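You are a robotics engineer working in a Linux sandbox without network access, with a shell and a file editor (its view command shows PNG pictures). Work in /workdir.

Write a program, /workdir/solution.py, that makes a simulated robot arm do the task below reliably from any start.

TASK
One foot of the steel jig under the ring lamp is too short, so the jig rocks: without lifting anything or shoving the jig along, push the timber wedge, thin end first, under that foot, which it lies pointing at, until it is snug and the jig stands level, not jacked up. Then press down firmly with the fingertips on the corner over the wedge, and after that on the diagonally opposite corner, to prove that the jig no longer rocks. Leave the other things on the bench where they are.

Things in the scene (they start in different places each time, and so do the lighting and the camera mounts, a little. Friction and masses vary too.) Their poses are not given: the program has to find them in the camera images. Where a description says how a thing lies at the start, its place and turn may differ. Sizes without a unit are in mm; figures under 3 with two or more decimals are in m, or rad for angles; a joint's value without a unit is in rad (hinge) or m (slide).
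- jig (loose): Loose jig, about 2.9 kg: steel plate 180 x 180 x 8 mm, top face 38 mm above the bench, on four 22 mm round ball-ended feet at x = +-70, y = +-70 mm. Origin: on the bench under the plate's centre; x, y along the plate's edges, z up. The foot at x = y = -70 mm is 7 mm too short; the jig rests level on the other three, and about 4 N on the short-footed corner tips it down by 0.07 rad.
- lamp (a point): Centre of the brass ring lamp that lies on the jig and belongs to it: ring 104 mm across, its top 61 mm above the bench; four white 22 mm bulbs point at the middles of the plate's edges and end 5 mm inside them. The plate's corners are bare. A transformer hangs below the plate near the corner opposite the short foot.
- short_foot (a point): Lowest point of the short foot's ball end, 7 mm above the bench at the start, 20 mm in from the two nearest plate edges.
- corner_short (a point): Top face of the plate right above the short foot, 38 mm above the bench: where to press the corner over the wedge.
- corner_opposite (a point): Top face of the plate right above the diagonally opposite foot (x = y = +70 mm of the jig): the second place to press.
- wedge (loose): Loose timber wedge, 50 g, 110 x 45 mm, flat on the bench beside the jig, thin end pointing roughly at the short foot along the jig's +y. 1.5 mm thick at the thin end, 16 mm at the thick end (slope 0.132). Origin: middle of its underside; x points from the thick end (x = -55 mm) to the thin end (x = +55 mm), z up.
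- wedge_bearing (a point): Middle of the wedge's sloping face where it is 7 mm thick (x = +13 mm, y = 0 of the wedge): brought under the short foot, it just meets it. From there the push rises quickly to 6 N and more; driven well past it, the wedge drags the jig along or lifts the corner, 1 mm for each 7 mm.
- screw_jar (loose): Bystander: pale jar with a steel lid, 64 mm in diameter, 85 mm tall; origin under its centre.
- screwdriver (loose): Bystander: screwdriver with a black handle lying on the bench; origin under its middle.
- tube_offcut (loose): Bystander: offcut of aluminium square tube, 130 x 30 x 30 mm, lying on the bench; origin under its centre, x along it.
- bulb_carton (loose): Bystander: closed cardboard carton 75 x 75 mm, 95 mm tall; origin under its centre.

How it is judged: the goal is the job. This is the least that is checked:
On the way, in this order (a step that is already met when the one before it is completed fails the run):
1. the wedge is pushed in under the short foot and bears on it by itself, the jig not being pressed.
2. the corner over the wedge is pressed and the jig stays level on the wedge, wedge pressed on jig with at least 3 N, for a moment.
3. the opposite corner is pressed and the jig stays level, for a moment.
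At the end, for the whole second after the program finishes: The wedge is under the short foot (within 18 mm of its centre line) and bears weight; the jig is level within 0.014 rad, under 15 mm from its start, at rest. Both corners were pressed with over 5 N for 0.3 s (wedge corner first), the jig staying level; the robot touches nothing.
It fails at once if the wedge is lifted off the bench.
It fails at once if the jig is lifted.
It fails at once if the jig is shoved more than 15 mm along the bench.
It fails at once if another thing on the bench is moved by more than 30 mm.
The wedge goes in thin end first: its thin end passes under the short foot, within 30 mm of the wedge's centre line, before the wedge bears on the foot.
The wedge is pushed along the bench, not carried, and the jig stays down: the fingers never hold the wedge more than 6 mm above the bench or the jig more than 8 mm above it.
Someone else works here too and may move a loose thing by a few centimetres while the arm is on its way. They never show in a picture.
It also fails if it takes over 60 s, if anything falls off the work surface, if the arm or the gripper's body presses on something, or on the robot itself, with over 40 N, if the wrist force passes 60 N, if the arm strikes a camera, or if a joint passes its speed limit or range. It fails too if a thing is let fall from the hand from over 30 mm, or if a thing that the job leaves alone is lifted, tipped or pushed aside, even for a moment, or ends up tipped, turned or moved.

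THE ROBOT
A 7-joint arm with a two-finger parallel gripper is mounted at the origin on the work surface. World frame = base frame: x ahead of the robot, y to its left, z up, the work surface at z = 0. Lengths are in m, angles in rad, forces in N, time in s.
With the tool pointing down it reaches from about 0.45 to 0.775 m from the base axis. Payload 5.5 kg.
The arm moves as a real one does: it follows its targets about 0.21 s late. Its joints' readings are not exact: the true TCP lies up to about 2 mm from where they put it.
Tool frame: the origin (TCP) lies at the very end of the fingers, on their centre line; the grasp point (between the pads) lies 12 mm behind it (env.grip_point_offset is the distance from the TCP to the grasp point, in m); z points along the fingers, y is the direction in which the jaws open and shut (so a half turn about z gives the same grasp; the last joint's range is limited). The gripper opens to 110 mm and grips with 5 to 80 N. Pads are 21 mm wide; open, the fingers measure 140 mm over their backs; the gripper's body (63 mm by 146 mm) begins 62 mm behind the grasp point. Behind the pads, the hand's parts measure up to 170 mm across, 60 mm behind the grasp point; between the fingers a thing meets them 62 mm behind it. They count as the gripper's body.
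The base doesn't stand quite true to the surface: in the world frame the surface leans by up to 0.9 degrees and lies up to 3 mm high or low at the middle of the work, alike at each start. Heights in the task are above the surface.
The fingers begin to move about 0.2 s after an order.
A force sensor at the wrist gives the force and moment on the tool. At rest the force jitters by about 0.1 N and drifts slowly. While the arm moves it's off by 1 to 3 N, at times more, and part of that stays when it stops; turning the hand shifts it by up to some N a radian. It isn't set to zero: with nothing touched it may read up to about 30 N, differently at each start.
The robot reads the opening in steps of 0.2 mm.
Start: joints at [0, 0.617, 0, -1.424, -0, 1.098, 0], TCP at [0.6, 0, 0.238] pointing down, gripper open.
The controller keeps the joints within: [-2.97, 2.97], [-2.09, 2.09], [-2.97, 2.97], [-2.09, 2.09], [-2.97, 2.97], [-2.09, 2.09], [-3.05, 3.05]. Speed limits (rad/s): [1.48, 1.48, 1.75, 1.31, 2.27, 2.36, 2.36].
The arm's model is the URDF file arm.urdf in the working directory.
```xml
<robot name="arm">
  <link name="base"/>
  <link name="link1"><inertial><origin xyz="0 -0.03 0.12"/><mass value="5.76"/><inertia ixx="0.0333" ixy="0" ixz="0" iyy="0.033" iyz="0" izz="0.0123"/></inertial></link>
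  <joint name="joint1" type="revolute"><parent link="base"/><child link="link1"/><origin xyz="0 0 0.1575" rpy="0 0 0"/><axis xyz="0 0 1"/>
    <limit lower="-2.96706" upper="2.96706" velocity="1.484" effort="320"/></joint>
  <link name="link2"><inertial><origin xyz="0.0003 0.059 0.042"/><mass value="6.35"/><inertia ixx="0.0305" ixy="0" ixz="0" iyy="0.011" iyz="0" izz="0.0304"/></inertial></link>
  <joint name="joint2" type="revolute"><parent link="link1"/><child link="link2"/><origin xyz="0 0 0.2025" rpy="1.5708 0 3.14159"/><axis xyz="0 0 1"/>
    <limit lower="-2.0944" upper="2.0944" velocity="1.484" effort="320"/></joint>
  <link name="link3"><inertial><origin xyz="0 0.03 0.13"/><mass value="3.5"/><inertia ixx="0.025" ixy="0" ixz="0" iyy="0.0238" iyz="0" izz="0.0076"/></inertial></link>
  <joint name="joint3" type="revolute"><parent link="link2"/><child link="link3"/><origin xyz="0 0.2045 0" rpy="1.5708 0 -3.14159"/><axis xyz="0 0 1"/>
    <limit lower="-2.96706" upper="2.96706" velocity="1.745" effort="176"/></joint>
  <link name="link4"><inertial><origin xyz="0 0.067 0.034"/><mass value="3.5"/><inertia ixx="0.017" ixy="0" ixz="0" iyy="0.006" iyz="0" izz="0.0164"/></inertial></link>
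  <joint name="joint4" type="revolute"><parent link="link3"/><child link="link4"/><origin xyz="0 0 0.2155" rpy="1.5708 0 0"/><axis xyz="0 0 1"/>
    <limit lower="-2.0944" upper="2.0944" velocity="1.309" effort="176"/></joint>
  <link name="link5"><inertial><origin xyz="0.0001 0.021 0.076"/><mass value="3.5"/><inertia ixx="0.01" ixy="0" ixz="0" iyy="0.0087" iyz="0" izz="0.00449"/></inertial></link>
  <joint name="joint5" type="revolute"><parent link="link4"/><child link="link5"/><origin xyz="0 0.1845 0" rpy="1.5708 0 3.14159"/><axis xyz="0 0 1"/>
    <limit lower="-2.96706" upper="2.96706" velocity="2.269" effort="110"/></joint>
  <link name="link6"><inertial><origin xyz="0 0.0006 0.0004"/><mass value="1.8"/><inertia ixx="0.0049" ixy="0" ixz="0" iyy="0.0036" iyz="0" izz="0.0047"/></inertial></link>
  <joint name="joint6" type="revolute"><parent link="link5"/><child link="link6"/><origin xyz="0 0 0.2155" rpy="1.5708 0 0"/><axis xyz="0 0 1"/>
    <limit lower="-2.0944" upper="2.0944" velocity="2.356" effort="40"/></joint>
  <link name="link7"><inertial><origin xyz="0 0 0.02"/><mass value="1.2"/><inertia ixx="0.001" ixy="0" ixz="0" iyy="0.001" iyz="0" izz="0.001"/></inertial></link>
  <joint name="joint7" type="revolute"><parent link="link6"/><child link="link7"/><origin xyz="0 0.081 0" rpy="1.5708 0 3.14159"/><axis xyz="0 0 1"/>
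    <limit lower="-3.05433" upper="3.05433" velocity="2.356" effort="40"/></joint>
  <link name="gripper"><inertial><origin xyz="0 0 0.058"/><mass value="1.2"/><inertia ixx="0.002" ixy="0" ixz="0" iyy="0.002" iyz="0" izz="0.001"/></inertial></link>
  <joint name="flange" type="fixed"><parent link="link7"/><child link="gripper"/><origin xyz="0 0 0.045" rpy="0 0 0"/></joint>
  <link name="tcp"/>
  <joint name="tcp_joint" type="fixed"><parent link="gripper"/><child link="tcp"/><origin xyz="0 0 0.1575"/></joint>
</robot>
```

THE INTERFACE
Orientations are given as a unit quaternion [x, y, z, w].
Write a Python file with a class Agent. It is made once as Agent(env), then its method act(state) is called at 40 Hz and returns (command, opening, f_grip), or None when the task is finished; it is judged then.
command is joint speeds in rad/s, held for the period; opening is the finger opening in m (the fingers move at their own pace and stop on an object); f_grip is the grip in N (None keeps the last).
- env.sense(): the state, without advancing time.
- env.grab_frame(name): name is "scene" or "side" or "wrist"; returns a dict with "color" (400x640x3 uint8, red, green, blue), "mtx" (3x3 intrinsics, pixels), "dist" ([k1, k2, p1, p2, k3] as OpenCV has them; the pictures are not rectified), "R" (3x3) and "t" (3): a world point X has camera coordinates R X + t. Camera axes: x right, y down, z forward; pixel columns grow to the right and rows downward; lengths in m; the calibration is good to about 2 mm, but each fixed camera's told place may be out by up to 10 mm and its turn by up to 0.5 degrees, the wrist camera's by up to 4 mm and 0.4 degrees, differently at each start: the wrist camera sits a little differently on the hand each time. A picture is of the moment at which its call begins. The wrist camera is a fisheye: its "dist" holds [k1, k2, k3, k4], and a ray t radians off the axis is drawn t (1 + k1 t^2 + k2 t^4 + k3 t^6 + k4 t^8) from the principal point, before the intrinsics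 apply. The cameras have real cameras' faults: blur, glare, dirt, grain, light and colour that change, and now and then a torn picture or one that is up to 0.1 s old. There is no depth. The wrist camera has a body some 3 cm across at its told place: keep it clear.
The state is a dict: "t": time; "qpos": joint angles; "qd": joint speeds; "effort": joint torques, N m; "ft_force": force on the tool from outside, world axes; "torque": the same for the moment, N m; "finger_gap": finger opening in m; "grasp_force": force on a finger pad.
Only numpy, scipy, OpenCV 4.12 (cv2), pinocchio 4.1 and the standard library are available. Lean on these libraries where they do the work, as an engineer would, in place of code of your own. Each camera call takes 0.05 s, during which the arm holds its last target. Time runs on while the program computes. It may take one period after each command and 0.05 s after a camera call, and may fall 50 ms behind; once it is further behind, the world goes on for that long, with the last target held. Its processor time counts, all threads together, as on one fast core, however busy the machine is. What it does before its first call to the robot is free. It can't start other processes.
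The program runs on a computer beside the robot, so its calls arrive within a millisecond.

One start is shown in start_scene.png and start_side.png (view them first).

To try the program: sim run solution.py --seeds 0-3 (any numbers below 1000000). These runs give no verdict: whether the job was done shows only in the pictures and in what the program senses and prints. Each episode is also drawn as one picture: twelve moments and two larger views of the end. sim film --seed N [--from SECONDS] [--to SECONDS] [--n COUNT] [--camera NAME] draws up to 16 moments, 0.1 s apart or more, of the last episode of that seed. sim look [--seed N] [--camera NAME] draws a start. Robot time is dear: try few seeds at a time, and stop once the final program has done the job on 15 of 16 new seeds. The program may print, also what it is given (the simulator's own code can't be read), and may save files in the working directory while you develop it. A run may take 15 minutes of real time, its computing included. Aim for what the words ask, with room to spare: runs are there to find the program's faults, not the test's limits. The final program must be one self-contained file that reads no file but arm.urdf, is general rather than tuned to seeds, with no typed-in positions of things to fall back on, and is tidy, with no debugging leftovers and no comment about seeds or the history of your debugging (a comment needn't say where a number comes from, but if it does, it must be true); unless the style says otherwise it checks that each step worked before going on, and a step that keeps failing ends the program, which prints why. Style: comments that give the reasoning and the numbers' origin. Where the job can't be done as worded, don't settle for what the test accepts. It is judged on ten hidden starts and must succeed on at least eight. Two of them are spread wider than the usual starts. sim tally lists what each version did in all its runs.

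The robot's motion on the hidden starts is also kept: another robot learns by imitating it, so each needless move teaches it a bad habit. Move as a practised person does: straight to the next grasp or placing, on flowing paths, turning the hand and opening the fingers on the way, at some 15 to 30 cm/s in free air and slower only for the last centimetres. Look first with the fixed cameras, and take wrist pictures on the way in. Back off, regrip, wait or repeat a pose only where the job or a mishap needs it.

View /workdir/start_scene.png

View /workdir/start_side.png

```bash
cd /workdir; ls -la; sim --help; sim run --help; sim look --help; sim film --help; nproc; python -c "import matplotlib; print('mpl')"
```

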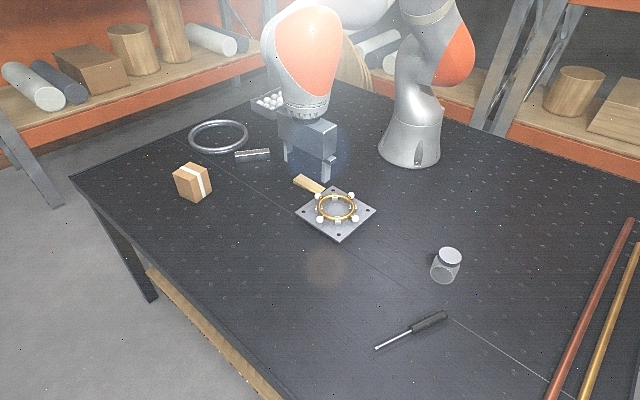

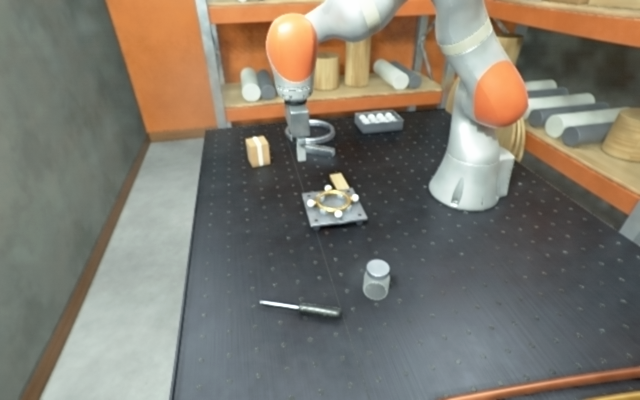

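```text
total 744
drwxr-xr-x  3 agent agent   4096 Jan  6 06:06 .
drwxr-xr-x 23 root  root    4096 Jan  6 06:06 ..
-rw-r--r--  1 agent agent   3287 Jan  1  1970 arm.urdf
drwxr-xr-x  2 agent agent   4096 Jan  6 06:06 pics
-rw-r--r--  1 agent agent 462017 Jan  1  1970 start_scene.png
-rw-r--r--  1 agent agent 282363 Jan  1  1970 start_side.png
usage: sim [-h] {run,look,film,tally} ...

positional arguments:
  {run,look,film,tally}

options:
  -h, --help            show this help message and exit
usage: sim run [-h] [--seeds SEEDS] [--film] program

positional arguments:
  program

options:
  -h, --help     show this help message and exit
  --seeds SEEDS
  --film
usage: sim look [-h] [--seed SEED] [--camera CAMERA]

options:
  -h, --help       show this help message and exit
  --seed SEED
  --camera CAMERA
usage: sim film [-h] [--seed SEED] [--from START] [--to STOP] [--n N]
                [--camera CAMERA]

options:
  -h, --help       show this help message and exit
  --seed SEED
  --from START
  --to STOP
  --n N
  --camera CAMERA
4
Traceback (most recent call last):
  File "<string>", line 1, in <module>
    import matplotlib; print('mpl')
    ^^^^^^^^^^^^^^^^^
ModuleNotFoundError: No module named 'matplotlib'
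```

```bash
cd /workdir; ls pics; sim look --seed 0 --camera wrist; sim look --seed 1;  sim look --seed 2; ls pics; sim tally
```

```text
picture: /workdir/pics/look_1.png
picture: /workdir/pics/look_2.png
picture: /workdir/pics/look_3.png
look_1.png
look_2.png
look_3.png
no runs yet
```

View /workdir/pics/look_1.png

View /workdir/pics/look_2.png

View /workdir/pics/look_3.png

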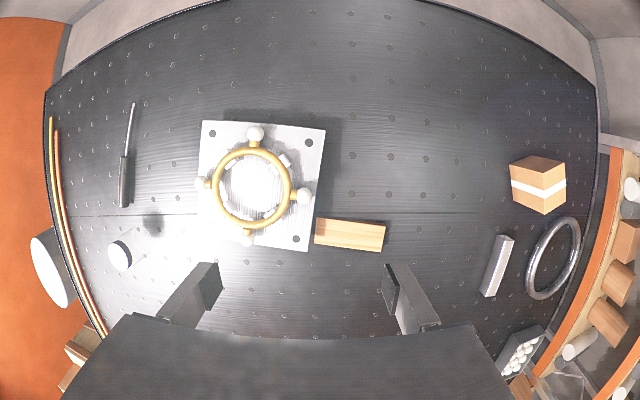

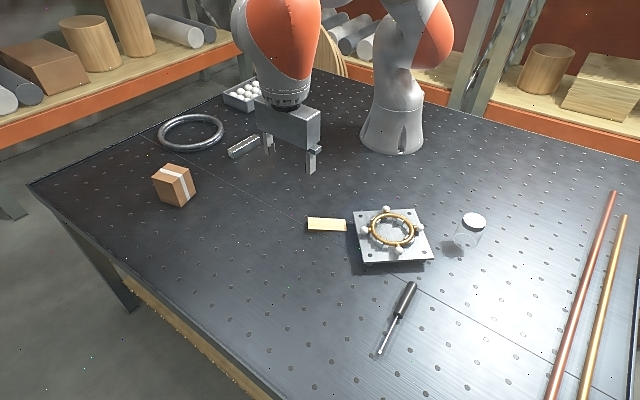

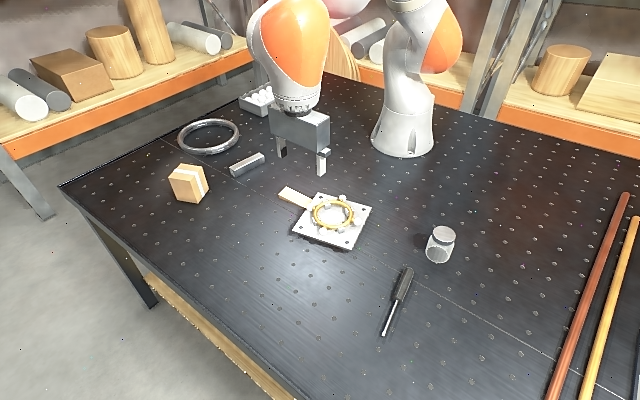

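```bash
cd /workdir; mkdir -p data dev; cat > dev/grab.py <<'E'
import numpy as np, pickle, time
class Agent:
    def __init__(s, env): s.env=env
    def act(s, st):
        d={n:s.env.grab_frame(n) for n in ("wrist","scene","side")}
        d['wrist2']=s.env.grab_frame('wrist')
        d['st']=st
        k=int(abs(d['scene']['t']).sum()*1e6)
        pickle.dump(d,open('/workdir/data/start_%d.pkl'%k,'wb'))
        print(k, st, [a for a in dir(s.env) if not a.startswith('_')], s.env.grip_point_offset)
        for n in ("wrist","scene","side"):
            f=d[n]; print(n,f.keys(),f['mtx'].round(1).tolist(),np.round(f['dist'],3),(-f['R'].T@f['t']).round(4),f['R'].round(3).tolist())
        return None
E
time sim run dev/grab.py --seeds 0-11 | cut -c1-700 | head -60; ls data
```

```text
seed 0: ran (1.5 s)
  peaks (forces smoothed over 0.04 s; joint_speed as a share of its limit): {'wrist_N': 0.05, 'joint_speed': 0.0}
  printed:
    1928854 {'t': 0.0, 'qpos': array([-1.14423956e-06,  6.17299640e-01,  2.16916587e-06, -1.42439905e+00,
           -1.61862129e-08,  1.09829803e+00,  2.21173231e-06]), 'qd': array([-1.30239366e-03, -8.64687894e-04, -7.36963145e-04,  2.79051575e-05,
            6.62153329e-04,  2.85029432e-03,  3.66569142e-04]), 'effort': array([-3.17614998e-02, -6.01448323e+01, -5.31959136e-01,  2.48246066e+01,
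           -6.38536661e-01,  5.51857006e-04,  2.82998275e-02]), 'ft_force': array([  5.82660558,  11.24556429, -18.83930679]), 'torque': array([ 0.5563169 , -0.25344773,  0.01959889]), 'grasp_force': 0.0, 'finger_gap': 0.110418} ['Unreachable', 'grab_frame', 'grip_point_offset', 'sense'] 0.0125
    wrist dict_keys(['color', 'mtx', 'dist', 'R', 't']) [[247.7, 0.0, 322.4], [0.0, 247.8, 220.3], [0.0, 0.0, 1.0]] [-0.024  0.003 -0.001 -0.   ] [ 0.6849 -0.0161  0.3749] [[0.0, -1.0, 0.0], [-0.946, -0.0, 0.325], [-0.325, -0.0, -0.946]]
    scene dict_keys(['color', 'mtx', 'dist', 'R', 't']) [[344.5, 0.0, 315.6], [0.0, 344.5, 206.2], [0.0, 0.0, 1.0]] [0.05 0.   0.   0.   0.  ] [1.1022 0.4652 0.7694] [[-0.622, 0.783, 0.014], [0.542, 0.443, -0.714], [-0.566, -0.436, -0.7]]
    side dict_keys(['color', 'mtx', 'dist', 'R', 't']) [[356.4, 0.0, 319.5], [0.0, 356.4, 199.5], [0.0, 0.0, 1.0]] [-0.05  0.06  0.    0.    0.  ] [0.741  0.9449 0.6861] [[-0.982, 0.186, 0.026], [0.081, 0.542, -0.836], [-0.17, -0.819, -0.548]]
seed 1: ran (1.5 s)
  peaks (forces smoothed over 0.04 s; joint_speed as a share of its limit): {'wrist_N': 0.05, 'joint_speed': 0.0}
  printed:
    1904955 {'t': 0.0, 'qpos': array([ 2.26950271e-07,  6.17300897e-01,  2.56919818e-07, -1.42440042e+00,
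            3.71158062e-07,  1.09830166e+00, -4.98524518e-07]), 'qd': array([-0.00111196, -0.00038105,  0.00174764,  0.00115451,  0.00082562,
            0.00186179,  0.00073967]), 'effort': array([-2.76290152e-02, -6.01140827e+01, -5.17176678e-01,  2.48612106e+01,
           -6.11145299e-01,  1.23618616e-02,  2.78183713e-02]), 'ft_force': array([  1.68758824, -10.68733661,  -4.85706919]), 'torque': array([-0.07503751, -0.09110631,  0.16429072]), 'grasp_force': 0.0, 'finger_gap': 0.110418} ['Unreachable', 'grab_frame', 'grip_point_offset', 'sense'] 0.0125
    wrist dict_keys(['color', 'mtx', 'dist', 'R', 't']) [[247.7, 0.0, 322.4], [0.0, 247.8, 220.3], [0.0, 0.0, 1.0]] [-0.024  0.003 -0.001 -0.   ] [ 0.6849 -0.0161  0.3749] [[0.0, -1.0, 0.0], [-0.946, -0.0, 0.325], [-0.325, -0.0, -0.946]]
    scene dict_keys(['color', 'mtx', 'dist', 'R', 't']) [[344.5, 0.0, 315.6], [0.0, 344.5, 206.2], [0.0, 0.0, 1.0]] [0.05 0.   0.   0.   0.  ] [1.1065 0.445  0.7271] [[-0.595, 0.804, 0.011], [0.553, 0.419, -0.72], [-0.584, -0.422, -0.694]]
    side dict_keys(['color', 'mtx', 'dist', 'R', 't']) [[356.4, 0.0, 319.5], [0.0, 356.4, 199.5], [0.0, 0.0, 1.0]] [-0.05  0.06  0.    0.    0.  ] [0.7407 0.9588 0.701 ] [[-0.977, 0.215, -0.012], [0.129, 0.538, -0.833], [-0.173, -0.815, -0.553]]
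seed 2: ran (1.5 s)
  peaks (forces smoothed over 0.04 s; joint_speed as a share of its limit): {'wrist_N': 0.05, 'joint_speed': 0.0}
  printed:
    1962632 {'t': 0.0, 'qpos': array([ 2.07256932e-06,  6.17300944e-01,  1.13881363e-06, -1.42439918e+00,
           -1.12066357e-06,  1.09830276e+00,  4.15291446e-07]), 'qd': array([ 0.0008117 ,  0.00013855,  0.001122  , -0.0009215 ,  0.00066486,
            0.0011973 ,  0.00033711]), 'effort': array([-3.23162345e-02, -6.01423073e+01, -5.63134401e-01,  2.48242712e+01,
           -6.30112477e-01,  2.63878927e-03, -4.96073739e-03]), 'ft_force': array([ -0.43522158,  -4.09999129, -16.15849845]), 'torque': array([-0.21231299,  0.02500189, -0.00143166]), 'grasp_force': 0.0, 'finger_gap': 0.110418} ['Unreachable', 'grab_frame', 'grip_point_offset', 'sense'] 0.0125
    wrist dict_keys(['color', 'mtx', 'dist', 'R', 't']) [[247.7, 0.0, 322.4], [0.0, 247.8, 220.3], [0.0, 0.0, 1.0]] [-0.024  0.003 -0.001 -0.   ] [ 0.6849 -0.0161  0.3749] [[0.0, -1.0, 0.0], [-0.946, -0.0, 0.325], [-0.325, -0.0, -0.946]]
    scene dict_keys(['color', 'mtx', 'dist', 'R', 't']) [[344.5, 0.0, 315.6], [0.0, 344.5, 206.2], [0.0, 0.0, 1.0]] [0.05 0.   0.   0.   0.  ] [1.1201 0.4746 0.7511] [[-0.618, 0.786, -0.012], [0.548, 0.42, -0.724], [-0.564, -0.454, -0.69]]
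    side dict_keys(['color', 'mtx', 'dist', 'R', 't']) [[356.4, 0.0, 319.5], [0.0, 356.4, 199.5], [0.0, 0.0, 1.0]] [-0.05  0.06  0.    0.    0.  ] [0.7383 0.9652 0.7235] [[-0.985, 0.172, 0.007], [0.092, 0.557, -0.825], [-0.146, -0.812, -0.564]]
seed 3: ran (1.5 s)
  peaks (forces smoothed over 0.04 s; joint_speed as a share of its limit): {'wrist_N': 0.05, 'joint_speed': 0.0}
  printed:
    1958918 {'t': 0.0, 'qpos': array([ 7.42678873e-07,  6.17300697e-01, -2.30722601e-07, -1.42439933e+00,
            2.21663408e-06,  1.09830094e+00,  8.47666610e-07]), 'qd': array([ 1.31924359e-04,  3.95567342e-04,  8.45692543e-05, -6.18288758e-04,
            3.39298812e-05,  8.08972060e-05,  1.67281738e-04]), 'effort': array([-1.09736520e-03, -6.01291762e+01, -5.47080369e-01,  2.47961890e+01,
           -6.30911911e-01,  2.04866346e-02,  3.42359465e-02]), 'ft_force': array([ 5.29781788, -0.03286689,  0.47216046]), 'torque': array([-0.00101502, -0.06563239, -0.01211874]), 'grasp_force': 0.0, 'finger_gap': 0.110418} ['Unreachable', 'grab_frame', 'grip_point_offset', 'sense'] 0.0125
    wrist dict_keys(['color', 'mtx', 'dist', 'R', 't']) [[247.7, 0.0, 322.4], [0.0, 247.8, 220.3], [0.0, 0.0, 1.0]] [-0.024  0.003 -0.001 -0.   ] [ 0.6849 -0.0161  0.3749] [[0.0, -1.0, 0.0], [-0.946, -0.0, 0.325], [-0.325, -0.0, -0.946]]
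    scene dict_keys(['color', 'mtx', 'dist', 'R', 't']) [[344.5, 0.0, 315.6], [0.0, 344.5, 206.2], [0.0, 0.0, 1.0]] [0.05 0.   0.   0.   0.  ] [1.1207 0.4601 0.7526] [[-0.614, 0.789, -0.004], [0.55, 0.424, -0.72], [-0.566, -0.444, -0.694]]
    side dict_keys(['color', 'mtx', 'dist', 'R', 't']) [[356.4, 0.0, 319.5], [0.0, 356.4, 199.5], [0.0, 0.0, 1.0]] [-0.05  0.06  0.    0.    0.  ] [0.7205 0.9726 0.6888] [[-0.983, 0.186, 0.01], [0.088, 0.515, -0.852], [-0.164, -0.837, -0.523]]
seed 4: ran (1.5 s)
  peaks (forces smoothed over 0.04 s; joint_speed as a share of its limit): {'wrist_N': 0.05, 'joint_speed': 0.0}
  printed:
    1912549 {'t': 0.0, 'qpos': array([ 5.50092210e-07,  6.17300954e-01,  7.51613015e-07, -1.42439823e+00,
            6.57187656e-07,  1.09830084e+00, -2.12789286e-06]), 'qd': array([-0.00037664, -0.00090365, -0.0002563 ,  0.00033504,  0.0005334 ,
            0.00061241,  0.00016391]), 'effort': array([-2.12812030e-02, -6.01671931e+01, -5.58317274e-01,  2.48299103e+01,
           -6.44900290e-01,  4.31200251e-02, -1.24098266e-02]), 'ft_force': array([-13.17195999,  -1.09115571,  -3.99036739]), 'torque': array([-0.05457961,  0.43409383,  0.08504565]), 'grasp_force': 0.0, 'finger_gap': 0.110418} ['Unreachable', 'grab_frame', 'grip_point_offset', 'sense'] 0.0125
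    wrist dict_keys(['color', 'mtx', 'dist', 'R', 't']) [[247.7, 0.0, 322.4], [0.0, 247.8, 220.3], [0.0, 0.0, 1.0]] [-0.024  0.003 -0.001 -0.   ] [ 0.6849 -0.0161  0.3749] [[0.0, -1.0, 0.0], [-0.946, -0.0, 0.325], [-0.325, -0.0, -0.946]]
    scene dict_keys(['color', 'mtx', 'dist', 'R', 't']) [[344.5, 0.0, 315.6], [0.0, 344.5, 206.2], [0.0, 0.0, 1.0]] [0.05 0.   0.   0.   0.  ] [1.1178 0.4839 0.7557] [[-0.598, 0.802, -0.001], [0.544, 0.404, -0.735], [-0.589, -0.44, -0.678]]
    side dict_keys(['color', 'mtx', 'dist', 'R', 't']) [[356.4, 0.0, 319.5], [0.0, 356.4, 199.5], [0.0, 0.0, 1.0]] [-0.05  0.06  0.    0.    0.  ] [0.7563 0.9303 0.7156] [[-0.973, 0.232, 0.014], [0.118, 0.546, -0.829], [-0.2, -0.805, -0.558]]
seed 5: ran (1.5 s)
  peaks (forces smoothed over 0.04 s; joint_speed as a share of its limit): {'wrist_N': 0.05, 'joint_speed': 0.0}
  printed:
    1941076 {'t': 0.0, 'qpos': array([ 8.45977813e-07,  6.17299500e-01,  3.95074035e-07, -1.42440143e+00,
            9.17666987e-07,  1.09829912e+00, -2.54319567e-06]), 'qd': array([-6.38860657e-04, -1.47973029e-03,  7.37581351e-04,  7.60407310e-06,
            6.07960759e-04, -7.69206498e-04, -5.91142733e-04]), 'effort': array([-8.45561765e-03, -6.01746617e+01, -5.30134769e-01,  2.47820352e+01,
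           -6.50449130e-01, -4.99782651e-03,  4.08482785e-02]), 'ft_force': array([  2.59283209, -13.23411972,  -2.58063205]), 'torque': array([-0.7293744 , -0.09905391, -0.21577613]), 'grasp_force': 0.0, 'finger_gap': 0.110418} ['Unreachable', 'grab_frame', 'grip_point_offset', 'sense'] 0.0125
    wrist dict_keys(['color', 'mtx', 'dist', 'R', 't']) [[247.7, 0.0, 322.4], [0.0, 247.8, 220.3], [0.0, 0.0, 1.0]] [-0.024  0.003 -0.001 -0.   ] [ 0.6849 -0.0161  0.3749] [[0.0, -1.0, 0.0], [-0.946, -0.0, 0.325], [-0.325, -0.0, -0.946]]
    scene dict_keys(['color', 'mtx', 'dist', 'R', 't']) [[344.5, 0.0, 315.6], [0.0, 344.5, 206.2], [0.0, 0.0, 1.0]] [0.05 0.   0.   0.   0.  ] [1.1104 0.4555 0.7535] [[-0.64, 0.768, 0.02], [0.522, 0.454, -0.722], [-0.564, -0.452, -0.692]]
    side dict_keys(['color', 'mtx', 'dist', 'R', 't']) [[356.4, 0.0, 319.5], [0.0, 356.4, 199.5], [0.0, 0.0, 1.0]] [-0.05  0.06  0.    0.    0.  ] [0.7216 0.9551 0.7088] [[-0.979, 0.202, -0.017], [0.124, 0.53, -0.839], [-0.16, -0.823, -0.544]]
start_1904955.pkl
start_1906217.pkl
start_1912549.pkl
start_1914144.pkl
start_1919903.pkl
start_1924390.pkl
start_1928854.pkl
start_1933796.pkl
start_1941076.pkl
start_1958918.pkl
start_1962632.pkl
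start_1963000.pkl

real	0m33.940s
user	0m0.046s
sys	0m0.036s
```

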